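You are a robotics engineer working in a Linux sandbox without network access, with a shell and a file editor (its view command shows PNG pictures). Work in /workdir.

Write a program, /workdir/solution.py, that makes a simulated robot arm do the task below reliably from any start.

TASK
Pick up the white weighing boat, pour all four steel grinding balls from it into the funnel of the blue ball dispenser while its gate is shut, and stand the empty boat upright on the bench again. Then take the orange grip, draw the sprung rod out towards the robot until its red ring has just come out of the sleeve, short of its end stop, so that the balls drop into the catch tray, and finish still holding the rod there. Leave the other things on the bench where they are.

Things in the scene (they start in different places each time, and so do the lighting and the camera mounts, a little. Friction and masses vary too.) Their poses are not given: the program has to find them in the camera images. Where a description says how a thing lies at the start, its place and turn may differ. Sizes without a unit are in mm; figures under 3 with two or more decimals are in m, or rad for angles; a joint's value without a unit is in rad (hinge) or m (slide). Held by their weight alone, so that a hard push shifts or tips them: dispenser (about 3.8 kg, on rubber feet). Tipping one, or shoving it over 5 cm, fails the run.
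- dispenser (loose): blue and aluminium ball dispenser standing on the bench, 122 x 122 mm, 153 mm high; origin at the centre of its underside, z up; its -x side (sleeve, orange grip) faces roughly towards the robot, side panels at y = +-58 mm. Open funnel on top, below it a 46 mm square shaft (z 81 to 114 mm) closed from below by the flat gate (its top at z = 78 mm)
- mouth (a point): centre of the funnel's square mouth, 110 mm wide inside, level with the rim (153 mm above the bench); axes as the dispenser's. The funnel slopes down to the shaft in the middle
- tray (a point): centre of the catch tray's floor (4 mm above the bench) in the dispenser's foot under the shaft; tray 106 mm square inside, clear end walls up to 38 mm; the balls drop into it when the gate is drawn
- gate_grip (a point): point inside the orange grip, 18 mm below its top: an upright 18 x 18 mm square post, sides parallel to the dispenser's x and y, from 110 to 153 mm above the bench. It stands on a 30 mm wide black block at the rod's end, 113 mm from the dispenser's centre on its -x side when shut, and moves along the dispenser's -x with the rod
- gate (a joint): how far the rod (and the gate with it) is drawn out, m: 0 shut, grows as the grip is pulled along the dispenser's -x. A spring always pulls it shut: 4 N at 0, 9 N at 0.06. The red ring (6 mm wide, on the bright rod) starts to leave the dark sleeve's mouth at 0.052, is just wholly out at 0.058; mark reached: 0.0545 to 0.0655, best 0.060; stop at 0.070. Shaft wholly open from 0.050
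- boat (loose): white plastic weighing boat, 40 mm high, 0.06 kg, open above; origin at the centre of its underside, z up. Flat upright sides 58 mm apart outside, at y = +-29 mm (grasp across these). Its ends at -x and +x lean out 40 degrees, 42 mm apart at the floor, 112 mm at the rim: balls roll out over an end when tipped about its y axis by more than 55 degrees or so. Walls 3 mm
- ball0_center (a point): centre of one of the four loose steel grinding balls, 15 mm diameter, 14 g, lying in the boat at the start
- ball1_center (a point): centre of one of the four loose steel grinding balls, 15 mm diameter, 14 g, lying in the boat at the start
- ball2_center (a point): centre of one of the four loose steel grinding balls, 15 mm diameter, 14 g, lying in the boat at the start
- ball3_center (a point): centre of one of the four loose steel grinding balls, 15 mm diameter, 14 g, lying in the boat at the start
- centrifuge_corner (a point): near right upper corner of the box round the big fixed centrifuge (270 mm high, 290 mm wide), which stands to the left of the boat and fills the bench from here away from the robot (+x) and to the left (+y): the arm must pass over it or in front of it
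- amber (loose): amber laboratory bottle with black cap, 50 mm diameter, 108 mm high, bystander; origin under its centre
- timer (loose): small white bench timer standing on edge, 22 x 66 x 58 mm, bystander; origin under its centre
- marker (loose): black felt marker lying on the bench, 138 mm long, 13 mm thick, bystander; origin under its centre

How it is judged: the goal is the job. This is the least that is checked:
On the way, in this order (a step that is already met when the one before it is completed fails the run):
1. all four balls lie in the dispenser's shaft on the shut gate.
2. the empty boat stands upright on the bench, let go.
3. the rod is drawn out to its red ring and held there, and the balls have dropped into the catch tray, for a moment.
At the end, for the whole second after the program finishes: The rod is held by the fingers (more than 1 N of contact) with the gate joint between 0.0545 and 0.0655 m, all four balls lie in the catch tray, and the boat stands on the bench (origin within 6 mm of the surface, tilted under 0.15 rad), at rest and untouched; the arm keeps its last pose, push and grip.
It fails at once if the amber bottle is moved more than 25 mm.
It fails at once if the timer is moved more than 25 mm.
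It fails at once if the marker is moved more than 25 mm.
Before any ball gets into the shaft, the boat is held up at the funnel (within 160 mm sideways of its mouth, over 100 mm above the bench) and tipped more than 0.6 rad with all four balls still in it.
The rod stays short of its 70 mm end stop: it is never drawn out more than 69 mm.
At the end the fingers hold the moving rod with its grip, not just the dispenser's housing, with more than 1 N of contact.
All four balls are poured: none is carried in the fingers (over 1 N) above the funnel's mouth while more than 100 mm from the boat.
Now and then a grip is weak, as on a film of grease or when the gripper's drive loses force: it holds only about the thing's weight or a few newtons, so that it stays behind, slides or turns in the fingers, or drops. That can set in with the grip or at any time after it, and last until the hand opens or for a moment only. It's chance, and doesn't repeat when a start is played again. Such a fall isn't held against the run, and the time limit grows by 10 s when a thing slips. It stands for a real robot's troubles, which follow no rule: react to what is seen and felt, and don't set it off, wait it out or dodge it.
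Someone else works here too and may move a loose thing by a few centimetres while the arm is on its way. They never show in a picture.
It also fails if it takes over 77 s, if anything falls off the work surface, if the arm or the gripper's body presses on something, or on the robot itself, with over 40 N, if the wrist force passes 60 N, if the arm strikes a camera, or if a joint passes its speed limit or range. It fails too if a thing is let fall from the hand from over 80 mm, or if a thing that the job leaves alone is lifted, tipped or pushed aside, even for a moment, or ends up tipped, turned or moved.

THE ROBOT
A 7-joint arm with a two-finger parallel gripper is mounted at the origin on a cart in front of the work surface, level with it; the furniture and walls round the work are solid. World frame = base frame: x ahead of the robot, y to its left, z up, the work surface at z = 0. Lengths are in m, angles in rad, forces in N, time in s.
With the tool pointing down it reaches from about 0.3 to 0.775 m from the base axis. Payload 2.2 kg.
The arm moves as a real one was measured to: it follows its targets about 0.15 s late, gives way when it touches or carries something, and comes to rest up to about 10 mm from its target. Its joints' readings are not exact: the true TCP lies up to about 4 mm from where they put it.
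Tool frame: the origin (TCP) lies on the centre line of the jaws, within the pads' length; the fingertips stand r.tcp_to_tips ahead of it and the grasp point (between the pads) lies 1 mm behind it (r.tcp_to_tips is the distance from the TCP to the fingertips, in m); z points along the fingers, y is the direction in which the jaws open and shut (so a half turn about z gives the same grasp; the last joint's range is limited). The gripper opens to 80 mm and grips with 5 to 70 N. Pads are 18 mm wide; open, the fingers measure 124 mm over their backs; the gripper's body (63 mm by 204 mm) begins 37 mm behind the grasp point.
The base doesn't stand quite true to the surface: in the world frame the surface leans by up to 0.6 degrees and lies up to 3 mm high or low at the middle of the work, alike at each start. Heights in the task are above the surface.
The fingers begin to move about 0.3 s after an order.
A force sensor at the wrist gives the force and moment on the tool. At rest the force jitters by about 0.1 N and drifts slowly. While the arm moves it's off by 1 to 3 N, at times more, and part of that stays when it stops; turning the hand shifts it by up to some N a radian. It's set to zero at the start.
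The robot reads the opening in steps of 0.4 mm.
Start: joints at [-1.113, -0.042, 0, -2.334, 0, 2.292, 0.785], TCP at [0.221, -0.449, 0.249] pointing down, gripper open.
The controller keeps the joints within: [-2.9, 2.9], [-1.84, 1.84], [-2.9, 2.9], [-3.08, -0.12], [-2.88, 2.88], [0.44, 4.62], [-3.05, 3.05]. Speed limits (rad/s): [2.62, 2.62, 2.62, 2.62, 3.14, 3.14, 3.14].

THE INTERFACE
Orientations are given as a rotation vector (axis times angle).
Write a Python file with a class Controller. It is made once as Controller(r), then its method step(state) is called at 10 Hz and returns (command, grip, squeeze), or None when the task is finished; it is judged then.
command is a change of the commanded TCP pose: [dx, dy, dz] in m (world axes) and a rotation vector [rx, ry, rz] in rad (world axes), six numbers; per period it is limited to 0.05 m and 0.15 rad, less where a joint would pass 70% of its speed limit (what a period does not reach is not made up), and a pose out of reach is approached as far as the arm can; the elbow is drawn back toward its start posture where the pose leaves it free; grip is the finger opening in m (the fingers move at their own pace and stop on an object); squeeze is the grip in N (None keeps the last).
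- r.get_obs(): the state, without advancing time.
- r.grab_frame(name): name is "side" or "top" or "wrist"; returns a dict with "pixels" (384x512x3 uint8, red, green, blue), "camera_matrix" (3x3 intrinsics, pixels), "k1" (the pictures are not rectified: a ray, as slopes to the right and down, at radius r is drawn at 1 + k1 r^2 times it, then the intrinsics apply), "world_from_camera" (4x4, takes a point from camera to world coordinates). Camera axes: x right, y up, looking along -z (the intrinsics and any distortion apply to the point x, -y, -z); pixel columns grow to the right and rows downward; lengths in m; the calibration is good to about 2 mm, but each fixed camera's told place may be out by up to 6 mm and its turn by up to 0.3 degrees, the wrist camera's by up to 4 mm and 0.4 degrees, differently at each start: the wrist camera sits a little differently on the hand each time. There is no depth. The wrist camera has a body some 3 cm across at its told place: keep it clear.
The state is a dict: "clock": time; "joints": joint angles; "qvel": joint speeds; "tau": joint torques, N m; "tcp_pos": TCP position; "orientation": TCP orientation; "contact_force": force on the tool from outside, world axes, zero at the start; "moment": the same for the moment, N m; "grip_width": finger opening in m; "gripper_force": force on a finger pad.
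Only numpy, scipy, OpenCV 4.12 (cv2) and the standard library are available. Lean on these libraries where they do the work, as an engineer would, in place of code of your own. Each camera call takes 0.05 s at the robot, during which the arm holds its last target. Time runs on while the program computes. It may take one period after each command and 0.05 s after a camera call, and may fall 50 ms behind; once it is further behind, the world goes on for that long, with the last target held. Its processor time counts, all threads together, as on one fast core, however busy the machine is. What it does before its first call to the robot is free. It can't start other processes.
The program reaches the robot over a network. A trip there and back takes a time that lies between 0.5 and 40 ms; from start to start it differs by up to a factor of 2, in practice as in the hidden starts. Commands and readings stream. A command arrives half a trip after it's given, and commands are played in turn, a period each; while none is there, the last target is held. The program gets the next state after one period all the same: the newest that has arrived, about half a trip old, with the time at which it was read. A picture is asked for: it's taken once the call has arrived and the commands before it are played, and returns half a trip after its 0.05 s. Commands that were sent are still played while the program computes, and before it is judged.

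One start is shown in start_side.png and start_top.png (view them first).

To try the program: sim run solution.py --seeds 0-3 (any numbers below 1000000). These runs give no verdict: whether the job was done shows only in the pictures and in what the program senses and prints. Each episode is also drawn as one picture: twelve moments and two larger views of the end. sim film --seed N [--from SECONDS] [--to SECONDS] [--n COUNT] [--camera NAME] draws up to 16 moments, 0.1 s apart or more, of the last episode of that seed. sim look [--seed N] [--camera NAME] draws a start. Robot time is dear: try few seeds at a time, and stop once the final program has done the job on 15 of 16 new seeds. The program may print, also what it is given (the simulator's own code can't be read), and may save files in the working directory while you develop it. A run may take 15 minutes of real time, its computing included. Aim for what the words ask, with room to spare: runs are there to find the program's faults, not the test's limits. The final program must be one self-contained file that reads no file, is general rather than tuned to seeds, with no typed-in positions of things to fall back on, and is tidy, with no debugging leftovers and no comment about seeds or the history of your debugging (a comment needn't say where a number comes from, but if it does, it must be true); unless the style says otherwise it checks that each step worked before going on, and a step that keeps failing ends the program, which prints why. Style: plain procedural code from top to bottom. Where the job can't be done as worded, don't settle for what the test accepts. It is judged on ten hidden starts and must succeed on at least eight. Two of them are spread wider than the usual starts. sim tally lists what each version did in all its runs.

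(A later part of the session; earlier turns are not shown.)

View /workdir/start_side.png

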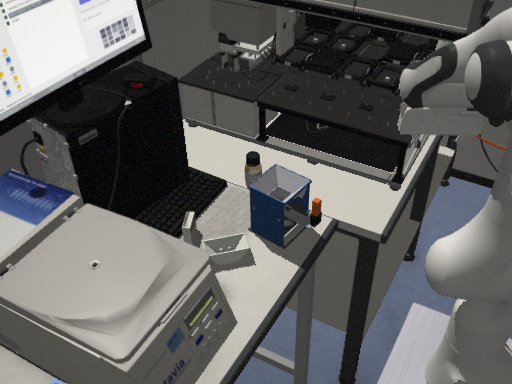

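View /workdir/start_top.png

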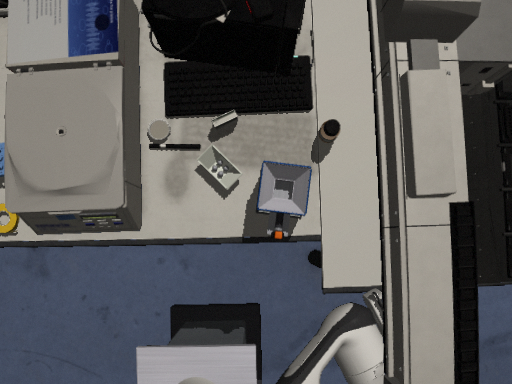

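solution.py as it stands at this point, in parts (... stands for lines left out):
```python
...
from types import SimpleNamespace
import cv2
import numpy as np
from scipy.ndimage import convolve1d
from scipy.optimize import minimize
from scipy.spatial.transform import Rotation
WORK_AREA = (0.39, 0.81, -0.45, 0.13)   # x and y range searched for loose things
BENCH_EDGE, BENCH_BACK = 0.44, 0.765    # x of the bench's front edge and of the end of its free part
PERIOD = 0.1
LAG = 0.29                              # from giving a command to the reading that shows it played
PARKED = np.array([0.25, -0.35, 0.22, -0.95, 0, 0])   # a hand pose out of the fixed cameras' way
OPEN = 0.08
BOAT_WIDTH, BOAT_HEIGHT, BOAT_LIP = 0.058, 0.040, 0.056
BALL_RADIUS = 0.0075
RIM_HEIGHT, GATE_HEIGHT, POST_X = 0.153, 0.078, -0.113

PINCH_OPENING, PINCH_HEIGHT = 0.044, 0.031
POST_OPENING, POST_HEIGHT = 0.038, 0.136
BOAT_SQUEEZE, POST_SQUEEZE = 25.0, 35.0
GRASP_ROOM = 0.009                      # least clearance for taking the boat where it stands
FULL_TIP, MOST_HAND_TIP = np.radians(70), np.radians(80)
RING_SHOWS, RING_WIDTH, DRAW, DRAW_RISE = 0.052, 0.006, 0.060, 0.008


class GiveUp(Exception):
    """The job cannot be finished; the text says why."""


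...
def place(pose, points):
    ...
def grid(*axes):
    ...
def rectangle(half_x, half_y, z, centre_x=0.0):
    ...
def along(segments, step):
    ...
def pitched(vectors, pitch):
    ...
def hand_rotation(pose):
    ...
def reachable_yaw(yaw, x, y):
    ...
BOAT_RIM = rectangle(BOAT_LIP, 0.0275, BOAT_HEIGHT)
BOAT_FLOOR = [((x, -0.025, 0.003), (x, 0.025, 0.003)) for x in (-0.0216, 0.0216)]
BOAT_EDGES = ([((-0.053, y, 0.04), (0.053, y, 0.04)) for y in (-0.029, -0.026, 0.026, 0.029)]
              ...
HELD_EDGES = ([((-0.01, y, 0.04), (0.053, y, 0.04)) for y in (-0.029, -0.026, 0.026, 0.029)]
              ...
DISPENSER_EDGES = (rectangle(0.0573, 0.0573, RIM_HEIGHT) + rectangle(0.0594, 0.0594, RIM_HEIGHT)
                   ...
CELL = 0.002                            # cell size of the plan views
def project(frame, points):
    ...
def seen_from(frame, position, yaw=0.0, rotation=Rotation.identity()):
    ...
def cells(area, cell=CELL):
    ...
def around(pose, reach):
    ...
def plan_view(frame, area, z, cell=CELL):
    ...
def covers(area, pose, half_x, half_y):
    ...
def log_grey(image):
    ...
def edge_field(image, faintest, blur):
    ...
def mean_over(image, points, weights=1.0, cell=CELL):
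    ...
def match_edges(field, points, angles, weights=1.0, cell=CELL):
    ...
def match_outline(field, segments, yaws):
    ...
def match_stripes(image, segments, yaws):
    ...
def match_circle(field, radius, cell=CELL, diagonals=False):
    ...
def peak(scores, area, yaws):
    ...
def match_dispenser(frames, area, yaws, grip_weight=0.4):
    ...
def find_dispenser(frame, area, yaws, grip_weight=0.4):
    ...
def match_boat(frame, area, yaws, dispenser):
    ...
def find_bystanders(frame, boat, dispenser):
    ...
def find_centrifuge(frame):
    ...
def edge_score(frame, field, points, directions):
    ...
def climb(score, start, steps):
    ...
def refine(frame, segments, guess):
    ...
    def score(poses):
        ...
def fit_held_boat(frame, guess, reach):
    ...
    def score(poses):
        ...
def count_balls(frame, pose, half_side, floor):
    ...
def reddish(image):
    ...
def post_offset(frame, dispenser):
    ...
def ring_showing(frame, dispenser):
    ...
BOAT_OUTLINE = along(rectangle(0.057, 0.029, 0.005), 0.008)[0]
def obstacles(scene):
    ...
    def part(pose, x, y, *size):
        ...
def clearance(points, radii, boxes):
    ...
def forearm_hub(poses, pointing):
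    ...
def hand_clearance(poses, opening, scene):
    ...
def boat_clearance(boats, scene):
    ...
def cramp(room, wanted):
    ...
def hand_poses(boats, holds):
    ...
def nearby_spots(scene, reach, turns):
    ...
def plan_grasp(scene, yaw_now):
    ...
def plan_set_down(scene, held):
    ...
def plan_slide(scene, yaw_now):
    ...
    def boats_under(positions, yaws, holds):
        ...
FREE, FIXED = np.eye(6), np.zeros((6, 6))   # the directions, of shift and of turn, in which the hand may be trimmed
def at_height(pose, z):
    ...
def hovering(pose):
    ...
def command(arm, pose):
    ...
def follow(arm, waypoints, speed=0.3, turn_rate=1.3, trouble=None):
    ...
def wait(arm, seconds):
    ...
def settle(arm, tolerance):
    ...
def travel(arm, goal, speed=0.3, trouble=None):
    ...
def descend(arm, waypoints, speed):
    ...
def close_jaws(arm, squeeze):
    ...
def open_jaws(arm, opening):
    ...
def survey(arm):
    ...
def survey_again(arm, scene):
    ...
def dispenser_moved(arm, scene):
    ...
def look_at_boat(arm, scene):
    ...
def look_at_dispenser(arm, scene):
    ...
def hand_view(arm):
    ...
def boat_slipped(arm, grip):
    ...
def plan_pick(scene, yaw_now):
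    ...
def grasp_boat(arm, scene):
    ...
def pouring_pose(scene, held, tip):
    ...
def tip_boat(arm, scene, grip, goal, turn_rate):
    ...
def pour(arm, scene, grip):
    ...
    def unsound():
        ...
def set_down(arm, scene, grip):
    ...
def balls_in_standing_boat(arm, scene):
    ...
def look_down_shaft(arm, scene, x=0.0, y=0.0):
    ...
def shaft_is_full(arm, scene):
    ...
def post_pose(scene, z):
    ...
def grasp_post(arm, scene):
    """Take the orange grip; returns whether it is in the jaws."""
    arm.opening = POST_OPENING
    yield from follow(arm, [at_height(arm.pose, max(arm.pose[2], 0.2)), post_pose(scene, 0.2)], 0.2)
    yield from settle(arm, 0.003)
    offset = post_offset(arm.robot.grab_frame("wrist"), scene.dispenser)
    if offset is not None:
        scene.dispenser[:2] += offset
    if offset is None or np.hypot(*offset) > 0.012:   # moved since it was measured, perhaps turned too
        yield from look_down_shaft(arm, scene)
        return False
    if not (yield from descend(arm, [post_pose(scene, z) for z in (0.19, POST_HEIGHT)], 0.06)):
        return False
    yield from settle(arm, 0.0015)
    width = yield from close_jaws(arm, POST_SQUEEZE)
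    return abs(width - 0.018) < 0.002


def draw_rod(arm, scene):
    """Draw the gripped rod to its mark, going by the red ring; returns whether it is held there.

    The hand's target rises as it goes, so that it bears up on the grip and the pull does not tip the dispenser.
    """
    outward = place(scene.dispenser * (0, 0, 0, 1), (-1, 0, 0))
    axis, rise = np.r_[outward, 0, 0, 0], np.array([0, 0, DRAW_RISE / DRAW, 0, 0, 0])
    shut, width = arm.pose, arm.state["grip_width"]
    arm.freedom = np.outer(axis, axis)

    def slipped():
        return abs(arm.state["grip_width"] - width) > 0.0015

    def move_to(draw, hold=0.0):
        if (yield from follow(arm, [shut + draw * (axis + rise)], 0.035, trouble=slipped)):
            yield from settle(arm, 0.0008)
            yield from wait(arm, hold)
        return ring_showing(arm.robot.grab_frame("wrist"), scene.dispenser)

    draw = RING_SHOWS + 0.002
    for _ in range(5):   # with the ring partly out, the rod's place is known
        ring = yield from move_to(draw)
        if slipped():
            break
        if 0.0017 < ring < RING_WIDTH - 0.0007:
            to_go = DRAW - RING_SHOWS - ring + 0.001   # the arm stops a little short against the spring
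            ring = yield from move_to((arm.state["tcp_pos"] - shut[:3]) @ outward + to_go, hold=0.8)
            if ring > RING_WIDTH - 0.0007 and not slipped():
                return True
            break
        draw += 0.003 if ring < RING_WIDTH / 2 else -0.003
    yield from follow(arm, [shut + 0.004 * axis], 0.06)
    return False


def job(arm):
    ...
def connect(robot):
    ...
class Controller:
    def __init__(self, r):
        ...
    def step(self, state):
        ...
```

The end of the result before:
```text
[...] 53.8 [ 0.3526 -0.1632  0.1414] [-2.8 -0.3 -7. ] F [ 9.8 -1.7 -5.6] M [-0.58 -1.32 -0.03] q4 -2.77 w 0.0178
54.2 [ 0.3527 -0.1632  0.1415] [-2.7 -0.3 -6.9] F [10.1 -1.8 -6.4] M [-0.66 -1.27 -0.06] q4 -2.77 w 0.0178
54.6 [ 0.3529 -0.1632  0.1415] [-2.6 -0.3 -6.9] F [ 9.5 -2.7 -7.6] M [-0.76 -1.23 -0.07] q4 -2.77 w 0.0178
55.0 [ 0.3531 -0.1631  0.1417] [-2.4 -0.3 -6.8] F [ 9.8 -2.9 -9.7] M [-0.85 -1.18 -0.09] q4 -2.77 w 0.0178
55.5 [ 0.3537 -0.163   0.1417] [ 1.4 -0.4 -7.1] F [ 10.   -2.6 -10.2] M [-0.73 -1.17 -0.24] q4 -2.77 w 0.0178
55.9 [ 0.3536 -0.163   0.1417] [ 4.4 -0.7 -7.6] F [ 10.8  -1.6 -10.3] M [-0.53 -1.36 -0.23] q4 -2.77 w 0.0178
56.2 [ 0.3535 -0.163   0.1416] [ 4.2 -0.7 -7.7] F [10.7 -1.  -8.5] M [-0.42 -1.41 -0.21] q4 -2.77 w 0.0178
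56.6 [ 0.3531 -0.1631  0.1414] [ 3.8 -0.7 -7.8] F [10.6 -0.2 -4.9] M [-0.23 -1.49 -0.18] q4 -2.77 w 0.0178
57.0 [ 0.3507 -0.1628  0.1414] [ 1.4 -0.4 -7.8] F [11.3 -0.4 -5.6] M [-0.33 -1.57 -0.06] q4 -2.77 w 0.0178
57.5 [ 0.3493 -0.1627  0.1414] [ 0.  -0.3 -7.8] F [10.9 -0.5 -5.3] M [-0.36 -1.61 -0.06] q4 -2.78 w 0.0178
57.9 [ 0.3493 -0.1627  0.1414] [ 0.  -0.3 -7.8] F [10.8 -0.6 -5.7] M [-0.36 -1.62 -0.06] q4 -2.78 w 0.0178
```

```bash
cd /workdir && python - <<'E'
import pickle,numpy as np,cv2
np.set_printoptions(precision=4,suppress=True,linewidth=170)
log,fr=pickle.load(open('data/run_312.pkl','rb'))
for st,pose,trim,op in log[::2]:
  if 33<st['clock']<42.5:
    print('%.1f'%st['clock'],np.array(st['tcp_pos']),((np.array(st['tcp_pos'])-pose[:3])*1e3).round(1),'F',np.round(st['contact_force'],1),'M',np.round(st['moment'],2),'w %.4f'%st['grip_width'],'g %.1f'%st['gripper_force'])
E
sim film --seed 312 --from 33.6 --to 41.1 --n 16 --camera wrist; sim film --seed 312 --from 32 --to 40 --n 2 --camera side;  sim film --seed 312 --from 1 --to 26 --n 2 --camera top; sim tally | tail -2
```

```text
33.0 [ 0.3605 -0.1748  0.1429] [ 0.9 -0.8  3. ] F [ 0.6 -1.2 -0.1] M [-0.02  0.05 -0.05] w 0.0382 g 0.0
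33.2 [ 0.3605 -0.1747  0.1429] [ 0.9 -0.7  3. ] F [ 0.4 -1.3  0.2] M [-0.02  0.04 -0.05] w 0.0382 g 0.0
33.4 [ 0.3602 -0.1745  0.1418] [ 0.5 -0.5  2. ] F [ 0.6 -1.7  0.3] M [-0.02  0.05 -0.05] w 0.0382 g 0.0
33.6 [ 0.36   -0.1744  0.1405] [ 0.4 -0.4  0.7] F [ 0.9 -1.4  0.5] M [-0.01  0.05 -0.05] w 0.0382 g 0.0
33.8 [ 0.36   -0.1744  0.1401] [ 0.4 -0.4  0.3] F [ 0.7 -1.4  0.4] M [-0.02  0.06 -0.05] w 0.0382 g 0.0
34.0 [ 0.36   -0.1745  0.1401] [ 0.4 -0.4  0.3] F [ 0.7 -1.5  0.3] M [-0.02  0.05 -0.04] w 0.0231 g 0.0
34.2 [ 0.3593 -0.1745  0.14  ] [ 0.2 -0.5  0.1] F [-0.6 -1.4  4.4] M [-0.01  0.53 -0.06] w 0.0178 g 35.0
34.4 [ 0.3593 -0.1746  0.14  ] [ 3.7 -0.5 -0.3] F [ 0.  -1.   3.3] M [ 0.06  0.41 -0.08] w 0.0178 g 35.0
34.6 [ 0.3592 -0.1746  0.14  ] [10.  -0.5 -1.3] F [ 2.1 -0.3  3.7] M [ 0.21 -0.05 -0.08] w 0.0178 g 35.0
34.8 [ 0.3588 -0.1746  0.1398] [16.5 -0.4 -2.3] F [5.5 0.4 5.5] M [ 0.38 -0.59 -0.11] w 0.0178 g 35.1
35.0 [ 0.3532 -0.1746  0.1398] [17.8 -0.4 -3.3] F [ 6.  -0.8  4. ] M [ 0.32 -0.7  -0.08] w 0.0178 g 35.0
35.2 [ 0.3451 -0.1746  0.1399] [16.7 -0.3 -4.2] F [ 6.  -0.4  2.6] M [ 0.1  -0.81 -0.06] w 0.0178 g 35.1
35.4 [ 0.3377 -0.1746  0.1399] [16.2 -0.3 -5.1] F [ 6.9 -2.   1.3] M [-0.1  -0.89 -0.04] w 0.0178 g 35.1
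35.6 [ 0.3306 -0.1745  0.1399] [16.1 -0.2 -6. ] F [ 8.  -2.1 -0.6] M [-0.28 -1.   -0.03] w 0.0178 g 35.1
35.8 [ 0.3235 -0.1744  0.14  ] [14.8 -0.1 -6.7] F [ 7.6 -2.  -0.3] M [-0.05 -1.29 -0.09] w 0.0178 g 35.0
36.0 [ 0.317  -0.1743  0.14  ] [11.1  0.1 -7. ] F [ 8.1 -3.5 -3.8] M [-0.4  -1.35 -0.04] w 0.0178 g 35.0
36.2 [ 0.3127 -0.174   0.1401] [ 7.1  0.4 -6.9] F [ 9.4 -3.  -4.9] M [-0.29 -1.46 -0.11] w 0.0178 g 35.0
36.4 [ 0.3114 -0.1737  0.1401] [ 5.8  0.7 -7. ] F [ 8.9 -3.1 -4.7] M [-0.36 -1.42 -0.14] w 0.0178 g 35.0
36.6 [ 0.3104 -0.1737  0.1401] [ 4.8  0.8 -7. ] F [ 8.6 -3.  -4.3] M [-0.33 -1.46 -0.1 ] w 0.0178 g 35.0
36.8 [ 0.3082 -0.1736  0.1401] [ 2.6  0.8 -7. ] F [ 9.  -2.8 -4.3] M [-0.37 -1.48 -0.1 ] w 0.0178 g 35.0
37.0 [ 0.3063 -0.1732  0.1401] [ 1.1  1.2 -7. ] F [ 8.8 -2.3 -4. ] M [-0.27 -1.39 -0.18] w 0.0178 g 35.0
37.3 [ 0.3046 -0.1728  0.1401] [ 0.9  1.6 -7.2] F [ 8.3 -2.  -4.4] M [-0.27 -1.32 -0.17] w 0.0178 g 35.0
37.5 [ 0.3037 -0.1727  0.1401] [ 1.   1.7 -7.3] F [ 8.6 -2.1 -4.3] M [-0.26 -1.32 -0.16] w 0.0178 g 35.0
37.7 [ 0.3024 -0.1726  0.1401] [ 0.3  1.8 -7.4] F [ 8.1 -2.1 -4.6] M [-0.27 -1.3  -0.16] w 0.0178 g 35.0
38.0 [ 0.3018 -0.1724  0.1401] [ 1.1  2.  -7.6] F [ 8.3 -2.4 -4.7] M [-0.26 -1.28 -0.15] w 0.0178 g 35.0
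38.2 [ 0.3009 -0.1724  0.1401] [ 1.3  2.1 -7.7] F [ 8.2 -2.4 -5. ] M [-0.26 -1.26 -0.14] w 0.0178 g 35.0
38.4 [ 0.2995 -0.1722  0.1401] [ 0.4  2.2 -7.8] F [ 8.  -2.3 -4.9] M [-0.28 -1.22 -0.14] w 0.0178 g 35.0
38.6 [ 0.2987 -0.172   0.1401] [ 1.   2.5 -8. ] F [ 7.7 -1.9 -4.4] M [-0.26 -1.17 -0.12] w 0.0178 g 35.0
38.8 [ 0.2977 -0.1719  0.1401] [ 1.1  2.6 -8.1] F [ 7.3 -1.8 -5.1] M [-0.25 -1.16 -0.11] w 0.0178 g 35.0
39.0 [ 0.2963 -0.1717  0.1401] [ 0.1  2.8 -8.2] F [ 7.3 -1.9 -4.9] M [-0.28 -1.14 -0.11] w 0.0178 g 35.0
39.3 [ 0.2956 -0.1715  0.14  ] [ 0.8  3.  -8.5] F [ 7.2 -1.6 -5.3] M [-0.28 -1.15 -0.11] w 0.0178 g 35.0
39.5 [ 0.2949 -0.1715  0.14  ] [ 1.3  3.  -8.6] F [ 7.4 -1.7 -5.9] M [-0.29 -1.2  -0.11] w 0.0178 g 35.0
39.7 [ 0.2937 -0.1714  0.14  ] [-0.8  3.1 -8.5] F [ 7.3 -1.8 -6. ] M [-0.31 -1.14 -0.11] w 0.0178 g 35.0
39.9 [ 0.2932 -0.1713  0.14  ] [-7.3  3.2 -7.7] F [ 7.  -1.5 -6.2] M [-0.3  -1.14 -0.11] w 0.0178 g 35.0
40.1 [ 0.2935 -0.1713  0.1402] [-18.    3.1  -6. ] F [ 6.6 -2.4 -7.5] M [-0.32 -0.98 -0.12] w 0.0178 g 35.0
40.3 [ 0.2966 -0.1712  0.1405] [-26.7   3.   -4. ] F [  6.6  -2.4 -11.6] M [-0.32 -0.76 -0.46] w 0.0178 g 35.1
40.5 [ 0.3073 -0.1727  0.1403] [-27.9   1.5  -2.4] F [ 4.7 -2.8 -8. ] M [-0.1  -0.63 -0.38] w 0.0178 g 35.1
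40.7 [ 0.3205 -0.1733  0.1402] [-26.1   0.8  -1. ] F [ 4.8 -2.1 -5.4] M [ 0.11 -0.47 -0.31] w 0.0178 g 35.0
40.9 [ 0.3288 -0.174   0.1402] [-24.9   0.    0.1] F [-10.1  -0.9   8.3] M [0.33 2.61 0.04] w 0.0178 g 35.0
41.1 [ 0.3301 -0.1741  0.1404] [-25.6  -0.1   0.5] F [-11.1  -1.6   6. ] M [ 0.23  2.91 -0.03] w 0.0178 g 35.1
41.3 [ 0.3341 -0.1747  0.1403] [-21.5  -0.6   0.5] F [-10.2  -1.8   6.4] M [ 0.27  2.78 -0.04] w 0.0178 g 35.1
41.5 [ 0.3358 -0.1749  0.1403] [-19.8  -0.8   0.5] F [-10.8  -1.7   7.5] M [ 0.27  2.83 -0.04] w 0.0178 g 35.1
41.7 [ 0.3425 -0.1744  0.1407] [-13.1  -0.4   0.8] F [-0.1 -2.4  0.9] M [-0.01  0.04 -0.05] w 0.0329 g 0.0
41.9 [ 0.3452 -0.1744  0.14  ] [-10.4  -0.3 -10.6] F [ 0.4 -1.6  0.5] M [-0.02  0.14 -0.04] w 0.0378 g 0.2
42.1 [ 0.3456 -0.1745  0.1403] [-10.6  -0.5 -37.1] F [-3.  -2.1 -2.1] M [-0.09  0.85 -0.04] w 0.0382 g 1.9
42.3 [ 0.346  -0.1738  0.151 ] [-12.1   0.2 -48.3] F [-3.8 -0.9 -5.9] M [-0.07  1.19 -0.02] w 0.0382 g 2.9
picture: /workdir/pics/part_24_312.png
picture: /workdir/pics/part_25_312.png
picture: /workdir/pics/part_26_312.png
version 16, dev.py: 2 runs, on seeds 312,314; peak wrist force 14 N, highest fall 688 mm, largest shift of a thing to be left alone 0 mm
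The program as it stands hasn't run.
```

View /workdir/pics/part_24_312.png

View /workdir/pics/part_25_312.png

View /workdir/pics/part_26_312.png

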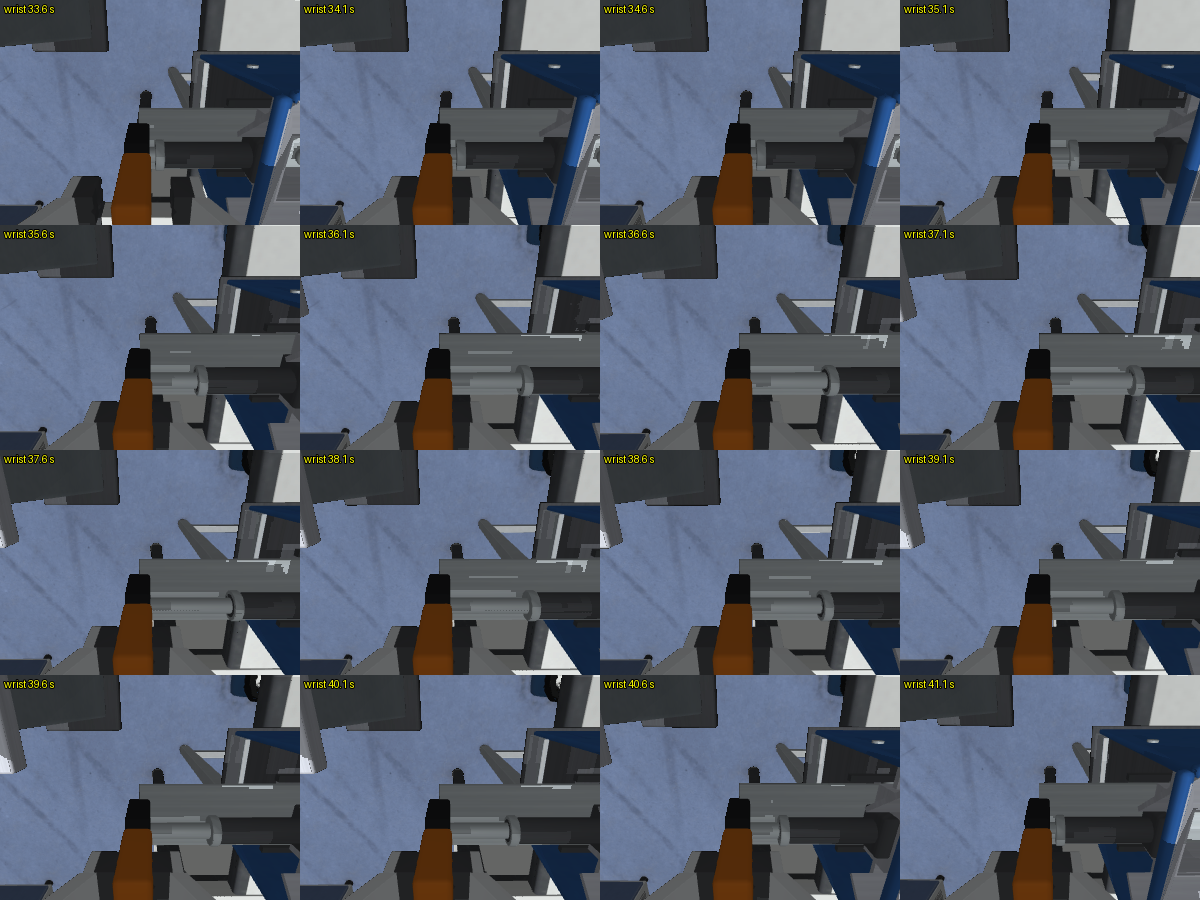

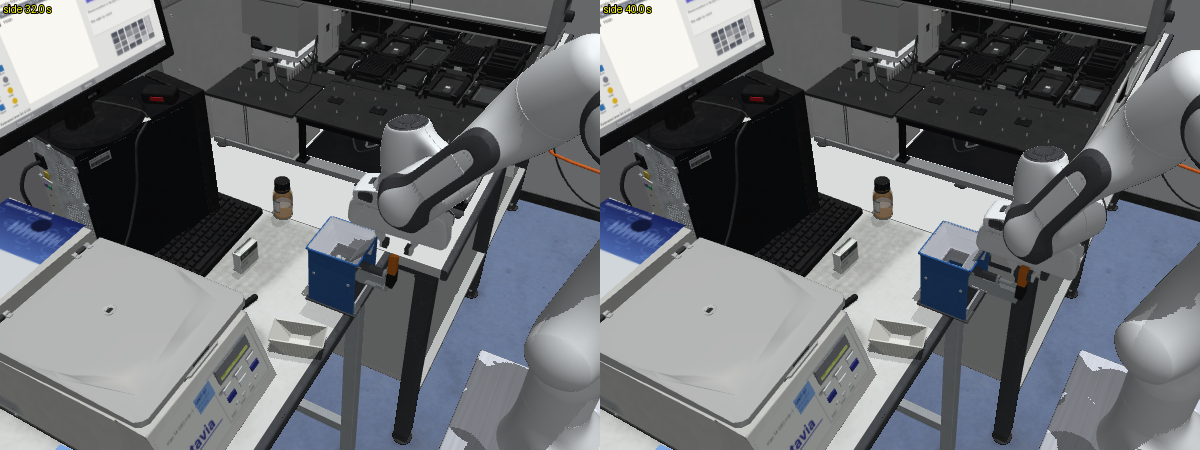

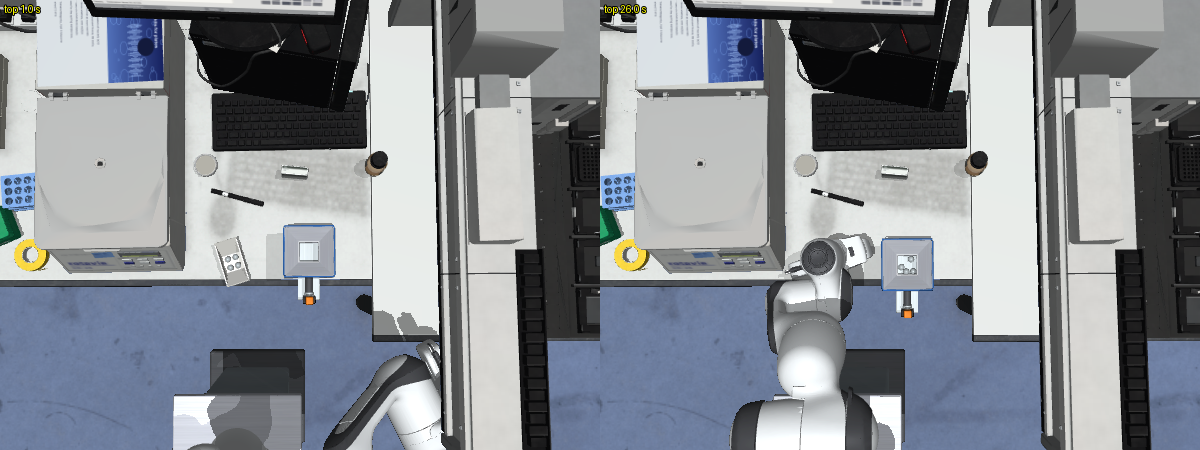

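```bash
cd /workdir && for f in data/log_*.txt; do echo -n "$f: "; grep ring_showing $f | awk '{printf "%s ", $NF}'; echo; done
python - <<'E'
s=open('solution.py').read()
def rep(a,b):
    global s
    assert s.count(a)==1,a
    s=s.replace(a,b)
rep('''returns whether it is held there.

    The hand's target rises as it goes, so that it bears up on the grip and the pull does not tip the dispenser.
    """
''','''returns whether it is held there."""
''')
rep('''    axis, rise = np.r_[outward, 0, 0, 0], np.array([0, 0, DRAW_RISE / DRAW, 0, 0, 0])
''','''    axis = np.r_[outward, 0, 0, 0]
''')
rep("draw * (axis + rise)]","draw * axis]")
rep("RING_SHOWS, RING_WIDTH, DRAW, DRAW_RISE = 0.052, 0.006, 0.060, 0.008","RING_SHOWS, RING_WIDTH, DRAW = 0.052, 0.006, 0.060")
rep('''        yield from look_down_shaft(arm, scene)
        return False
''','''        yield from look_down_shaft(arm, scene)
        return False
    if scene.dispenser[0] < BENCH_EDGE + 0.025:
        raise GiveUp("the dispenser stands so far over the bench's edge that a pull would bring it down")
''')
open('solution.py','w').write(s)
E
sed -n '/^def grasp_post/,/^def job/p' solution.py; awk 'length>120' solution.py
```

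```text
data/log_0.txt: 
data/log_10.txt: 
data/log_100.txt: 
data/log_101.txt: 
data/log_102.txt: 
data/log_103.txt: 
data/log_104.txt: 
data/log_105.txt: 
data/log_110.txt: 0.0026 0.0068 
data/log_111.txt: 0.0028 0.0068 
data/log_112.txt: 0.0 0.0038 0.0066 
data/log_113.txt: 0.0026 0.0064 
data/log_16.txt: 
data/log_2.txt: 
data/log_20.txt: 
data/log_312.txt: 0.0 0.0 0.0 0.0 0.0 0.0 0.0 0.0 0.0 0.0 
data/log_314.txt: 0.0054 0.005 0.0066 
data/log_36.txt: 
data/log_66.txt: 
def grasp_post(arm, scene):
    """Take the orange grip; returns whether it is in the jaws."""
    arm.opening = POST_OPENING
    yield from follow(arm, [at_height(arm.pose, max(arm.pose[2], 0.2)), post_pose(scene, 0.2)], 0.2)
    yield from settle(arm, 0.003)
    offset = post_offset(arm.robot.grab_frame("wrist"), scene.dispenser)
    if offset is not None:
        scene.dispenser[:2] += offset
    if offset is None or np.hypot(*offset) > 0.012:   # moved since it was measured, perhaps turned too
        yield from look_down_shaft(arm, scene)
        return False
    if scene.dispenser[0] < BENCH_EDGE + 0.025:
        raise GiveUp("the dispenser stands so far over the bench's edge that a pull would bring it down")
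    if not (yield from descend(arm, [post_pose(scene, z) for z in (0.19, POST_HEIGHT)], 0.06)):
        return False
    yield from settle(arm, 0.0015)
    width = yield from close_jaws(arm, POST_SQUEEZE)
    return abs(width - 0.018) < 0.002


def draw_rod(arm, scene):
    """Draw the gripped rod to its mark, going by the red ring; returns whether it is held there."""
    outward = place(scene.dispenser * (0, 0, 0, 1), (-1, 0, 0))
    axis = np.r_[outward, 0, 0, 0]
    shut, width = arm.pose, arm.state["grip_width"]
    arm.freedom = np.outer(axis, axis)

    def slipped():
        return abs(arm.state["grip_width"] - width) > 0.0015

    def move_to(draw, hold=0.0):
        if (yield from follow(arm, [shut + draw * axis], 0.035, trouble=slipped)):
            yield from settle(arm, 0.0008)
            yield from wait(arm, hold)
        return ring_showing(arm.robot.grab_frame("wrist"), scene.dispenser)

    draw = RING_SHOWS + 0.002
    for _ in range(5):   # with the ring partly out, the rod's place is known
        ring = yield from move_to(draw)
        if slipped():
            break
        if 0.0017 < ring < RING_WIDTH - 0.0007:
            to_go = DRAW - RING_SHOWS - ring + 0.001   # the arm stops a little short against the spring
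            ring = yield from move_to((arm.state["tcp_pos"] - shut[:3]) @ outward + to_go, hold=0.8)
            if ring > RING_WIDTH - 0.0007 and not slipped():
                return True
            break
        draw += 0.003 if ring < RING_WIDTH / 2 else -0.003
    yield from follow(arm, [shut + 0.004 * axis], 0.06)
    return False


def job(arm):
```

```bash
cd /workdir && cat > ends.py <<'E'
import cv2,glob,numpy as np,sys
a=int(sys.argv[1]); tiles=[]
for s in range(a,a+8):
    im=cv2.imread(sorted(glob.glob(f'pics/film_*_{s}.png'))[-1])
    w=cv2.resize(im[900:1060,220:560],(400,188)); t=cv2.resize(im[800:975,770:1010],(400,292),interpolation=cv2.INTER_CUBIC)
    x=np.vstack([t,w]); cv2.putText(x,str(s),(5,20),0,0.7,(0,255,255),2); tiles.append(x)
cv2.imwrite('end0.png',np.vstack([np.hstack(tiles[:4]),np.hstack(tiles[4:])]))
E
sim run solution.py --seeds 400-407 | grep -v drawn; sim tally | tail -1; python ends.py 400
```

View /workdir/end0.png

```text
seed 400: ran (47.83 s, 2.32 s of it while the program computed)
  peaks (forces smoothed over 0.04 s; joint_speed as a share of its limit): {'wrist_N': 9.35, 'joint_speed': 0.56}
  printed:
    Done: the rod is held at its mark.
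seed 401: ran (39.25 s, 1.68 s of it while the program computed)
  peaks (forces smoothed over 0.04 s; joint_speed as a share of its limit): {'wrist_N': 9.44, 'joint_speed': 0.56}; upsets: ['dispenser was moved 19 mm at 11.7 s']
  printed:
    Done: the rod is held at its mark.
seed 402: ran (48.46 s, 2.27 s of it while the program computed)
  peaks (forces smoothed over 0.04 s; joint_speed as a share of its limit): {'wrist_N': 9.73, 'joint_speed': 0.56}; upsets: ['dispenser was moved 20 mm at 2.7 s']
  printed:
    Done: the rod is held at its mark.
seed 403: ran (47.59 s, 2.03 s of it while the program computed)
  peaks (forces smoothed over 0.04 s; joint_speed as a share of its limit): {'wrist_N': 9.36, 'joint_speed': 0.55}; upsets: ['dispenser was moved 28 mm at 5.1 s']
  printed:
    Done: the rod is held at its mark.
seed 404: ran (42.1 s, 2.01 s of it while the program computed)
  peaks (forces smoothed over 0.04 s; joint_speed as a share of its limit): {'wrist_N': 9.57, 'joint_speed': 0.55}; upsets: ['dispenser was moved 27 mm at 5.0 s']
  printed:
    Done: the rod is held at its mark.
seed 405: ran (40.02 s, 1.66 s of it while the program computed)
  peaks (forces smoothed over 0.04 s; joint_speed as a share of its limit): {'wrist_N': 9.6, 'joint_speed': 0.68}
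  printed:
    Done: the rod is held at its mark.
seed 406: ran (48.81 s, 2.17 s of it while the program computed)
  peaks (forces smoothed over 0.04 s; joint_speed as a share of its limit): {'wrist_N': 9.53, 'joint_speed': 0.66}
  printed:
    Done: the rod is held at its mark.
seed 407: ran (39.22 s, 1.65 s of it while the program computed)
  peaks (forces smoothed over 0.04 s; joint_speed as a share of its limit): {'wrist_N': 9.35, 'joint_speed': 0.55}
  printed:
    Done: the rod is held at its mark.
8 run
version 17, solution.py as it stands: 8 runs, on seeds 400-407; peak wrist force 10 N, highest fall 68 mm, largest shift of a thing to be left alone 0 mm
```

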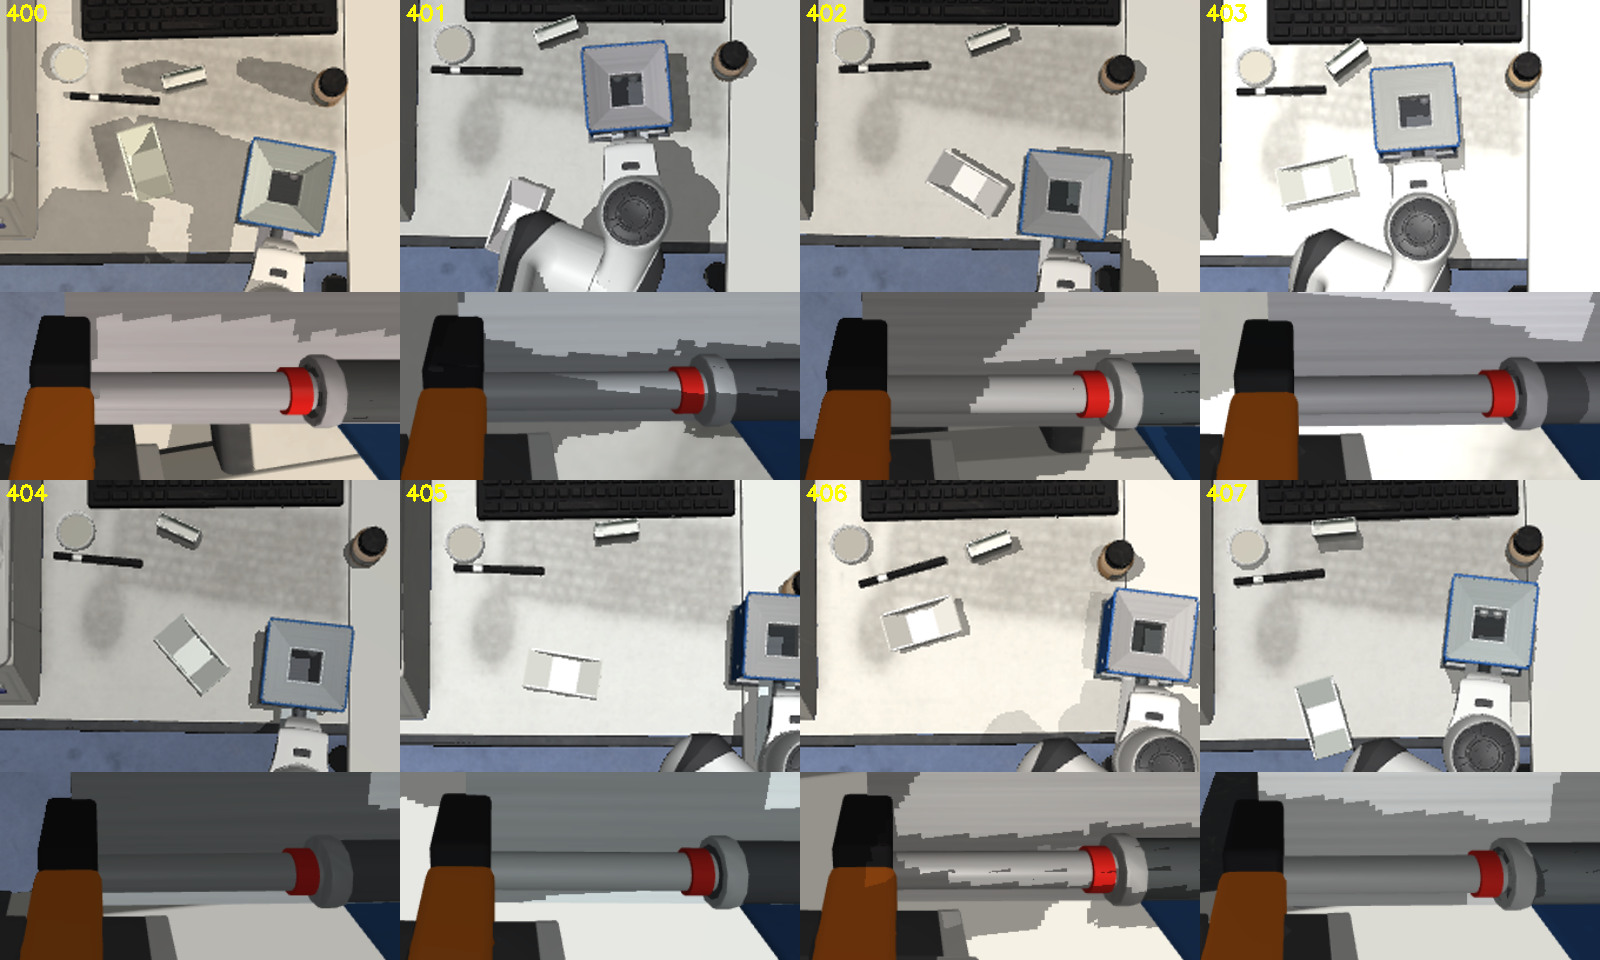

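```bash
cd /workdir && sim run solution.py --seeds 408-415 | grep -v drawn; sim tally | tail -1; python ends.py 408
```

View /workdir/end0.png

```text
seed 408: ran (44.8 s, 1.77 s of it while the program computed)
  peaks (forces smoothed over 0.04 s; joint_speed as a share of its limit): {'wrist_N': 9.31, 'joint_speed': 0.63}; upsets: ['dispenser was moved 26 mm at 11.1 s']
  printed:
    Done: the rod is held at its mark.
seed 409: ran (40.43 s, 1.67 s of it while the program computed)
  peaks (forces smoothed over 0.04 s; joint_speed as a share of its limit): {'wrist_N': 9.51, 'joint_speed': 0.6}
  printed:
    Done: the rod is held at its mark.
seed 410: ran (38.89 s, 1.68 s of it while the program computed)
  peaks (forces smoothed over 0.04 s; joint_speed as a share of its limit): {'wrist_N': 9.35, 'joint_speed': 0.55}
  printed:
    Done: the rod is held at its mark.
seed 411: ran (39.91 s, 1.65 s of it while the program computed)
  peaks (forces smoothed over 0.04 s; joint_speed as a share of its limit): {'wrist_N': 9.58, 'joint_speed': 0.58}; upsets: ['dispenser was moved 29 mm at 6.2 s']
  printed:
    Done: the rod is held at its mark.
seed 412: ran (38.6 s, 1.68 s of it while the program computed)
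  peaks (forces smoothed over 0.04 s; joint_speed as a share of its limit): {'wrist_N': 9.27, 'joint_speed': 0.55}
  printed:
    Done: the rod is held at its mark.
seed 413: ran (48.98 s, 2.09 s of it while the program computed)
  peaks (forces smoothed over 0.04 s; joint_speed as a share of its limit): {'wrist_N': 9.91, 'joint_speed': 0.69}; upsets: ['dispenser was moved 29 mm at 20.4 s']
  printed:
    Done: the rod is held at its mark.
seed 414: ran (48.2 s, 2.28 s of it while the program computed)
  peaks (forces smoothed over 0.04 s; joint_speed as a share of its limit): {'wrist_N': 9.43, 'joint_speed': 0.56}
  printed:
    The grip on the boat is unsound; putting it down.
    Done: the rod is held at its mark.
seed 415: ran (48.22 s, 2.23 s of it while the program computed)
  peaks (forces smoothed over 0.04 s; joint_speed as a share of its limit): {'wrist_N': 9.34, 'joint_speed': 0.59}
  printed:
    Done: the rod is held at its mark.
8 run
version 17, solution.py as it stands: 16 runs, on seeds 400-415; peak wrist force 10 N, highest fall 70 mm, largest shift of a thing to be left alone 0 mm
```

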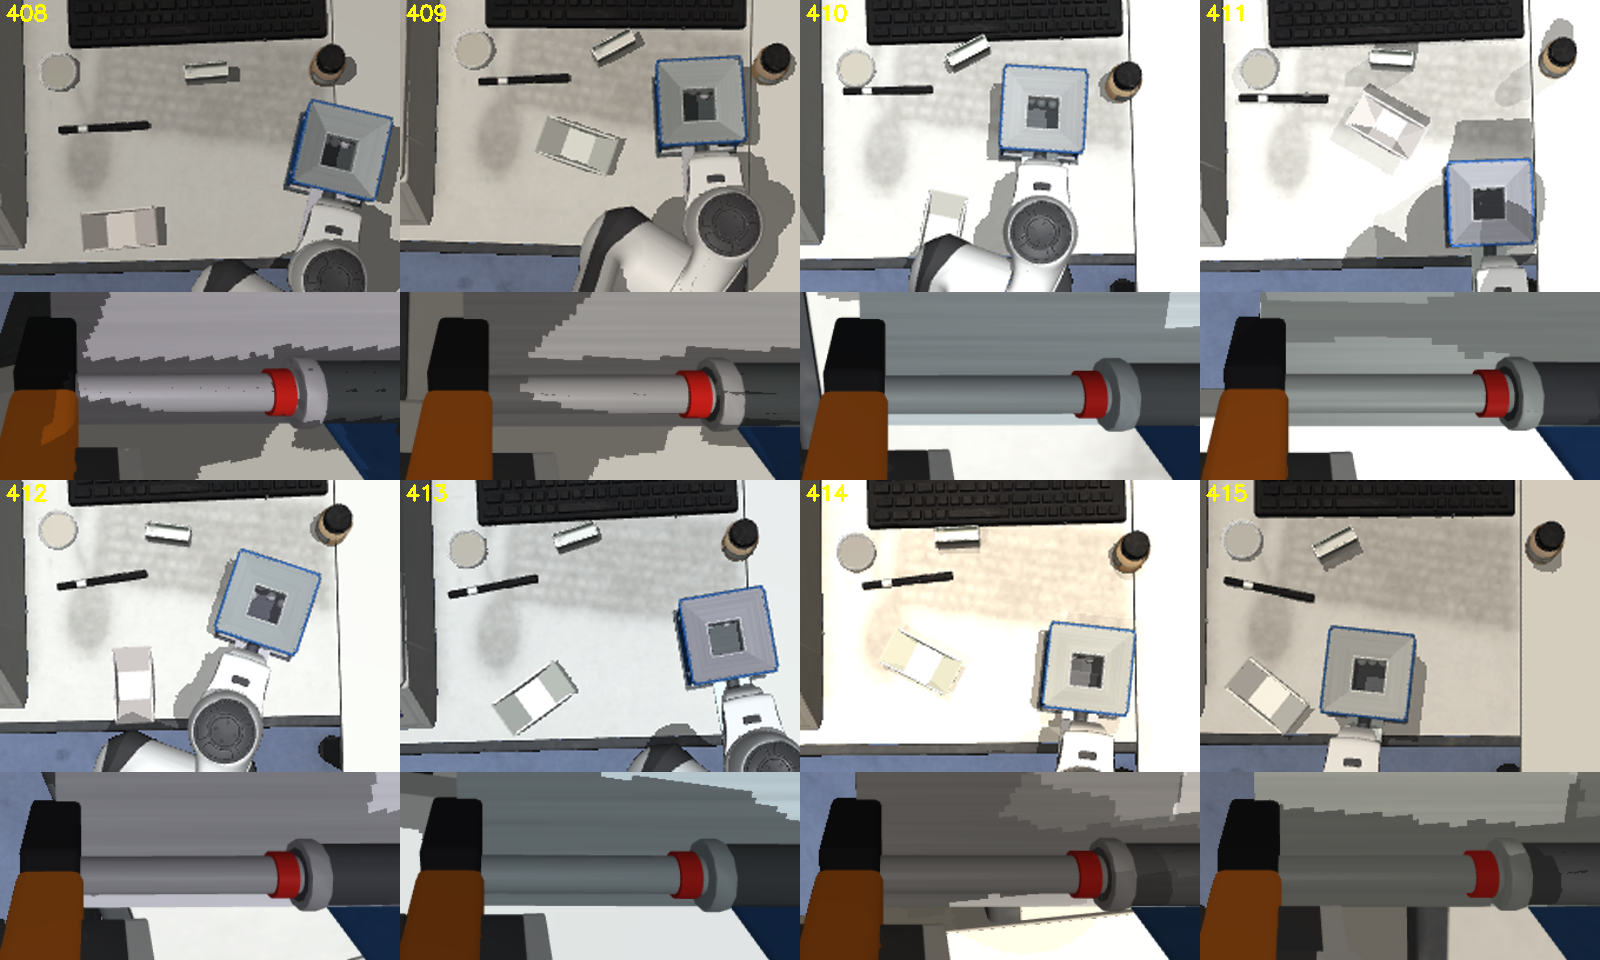

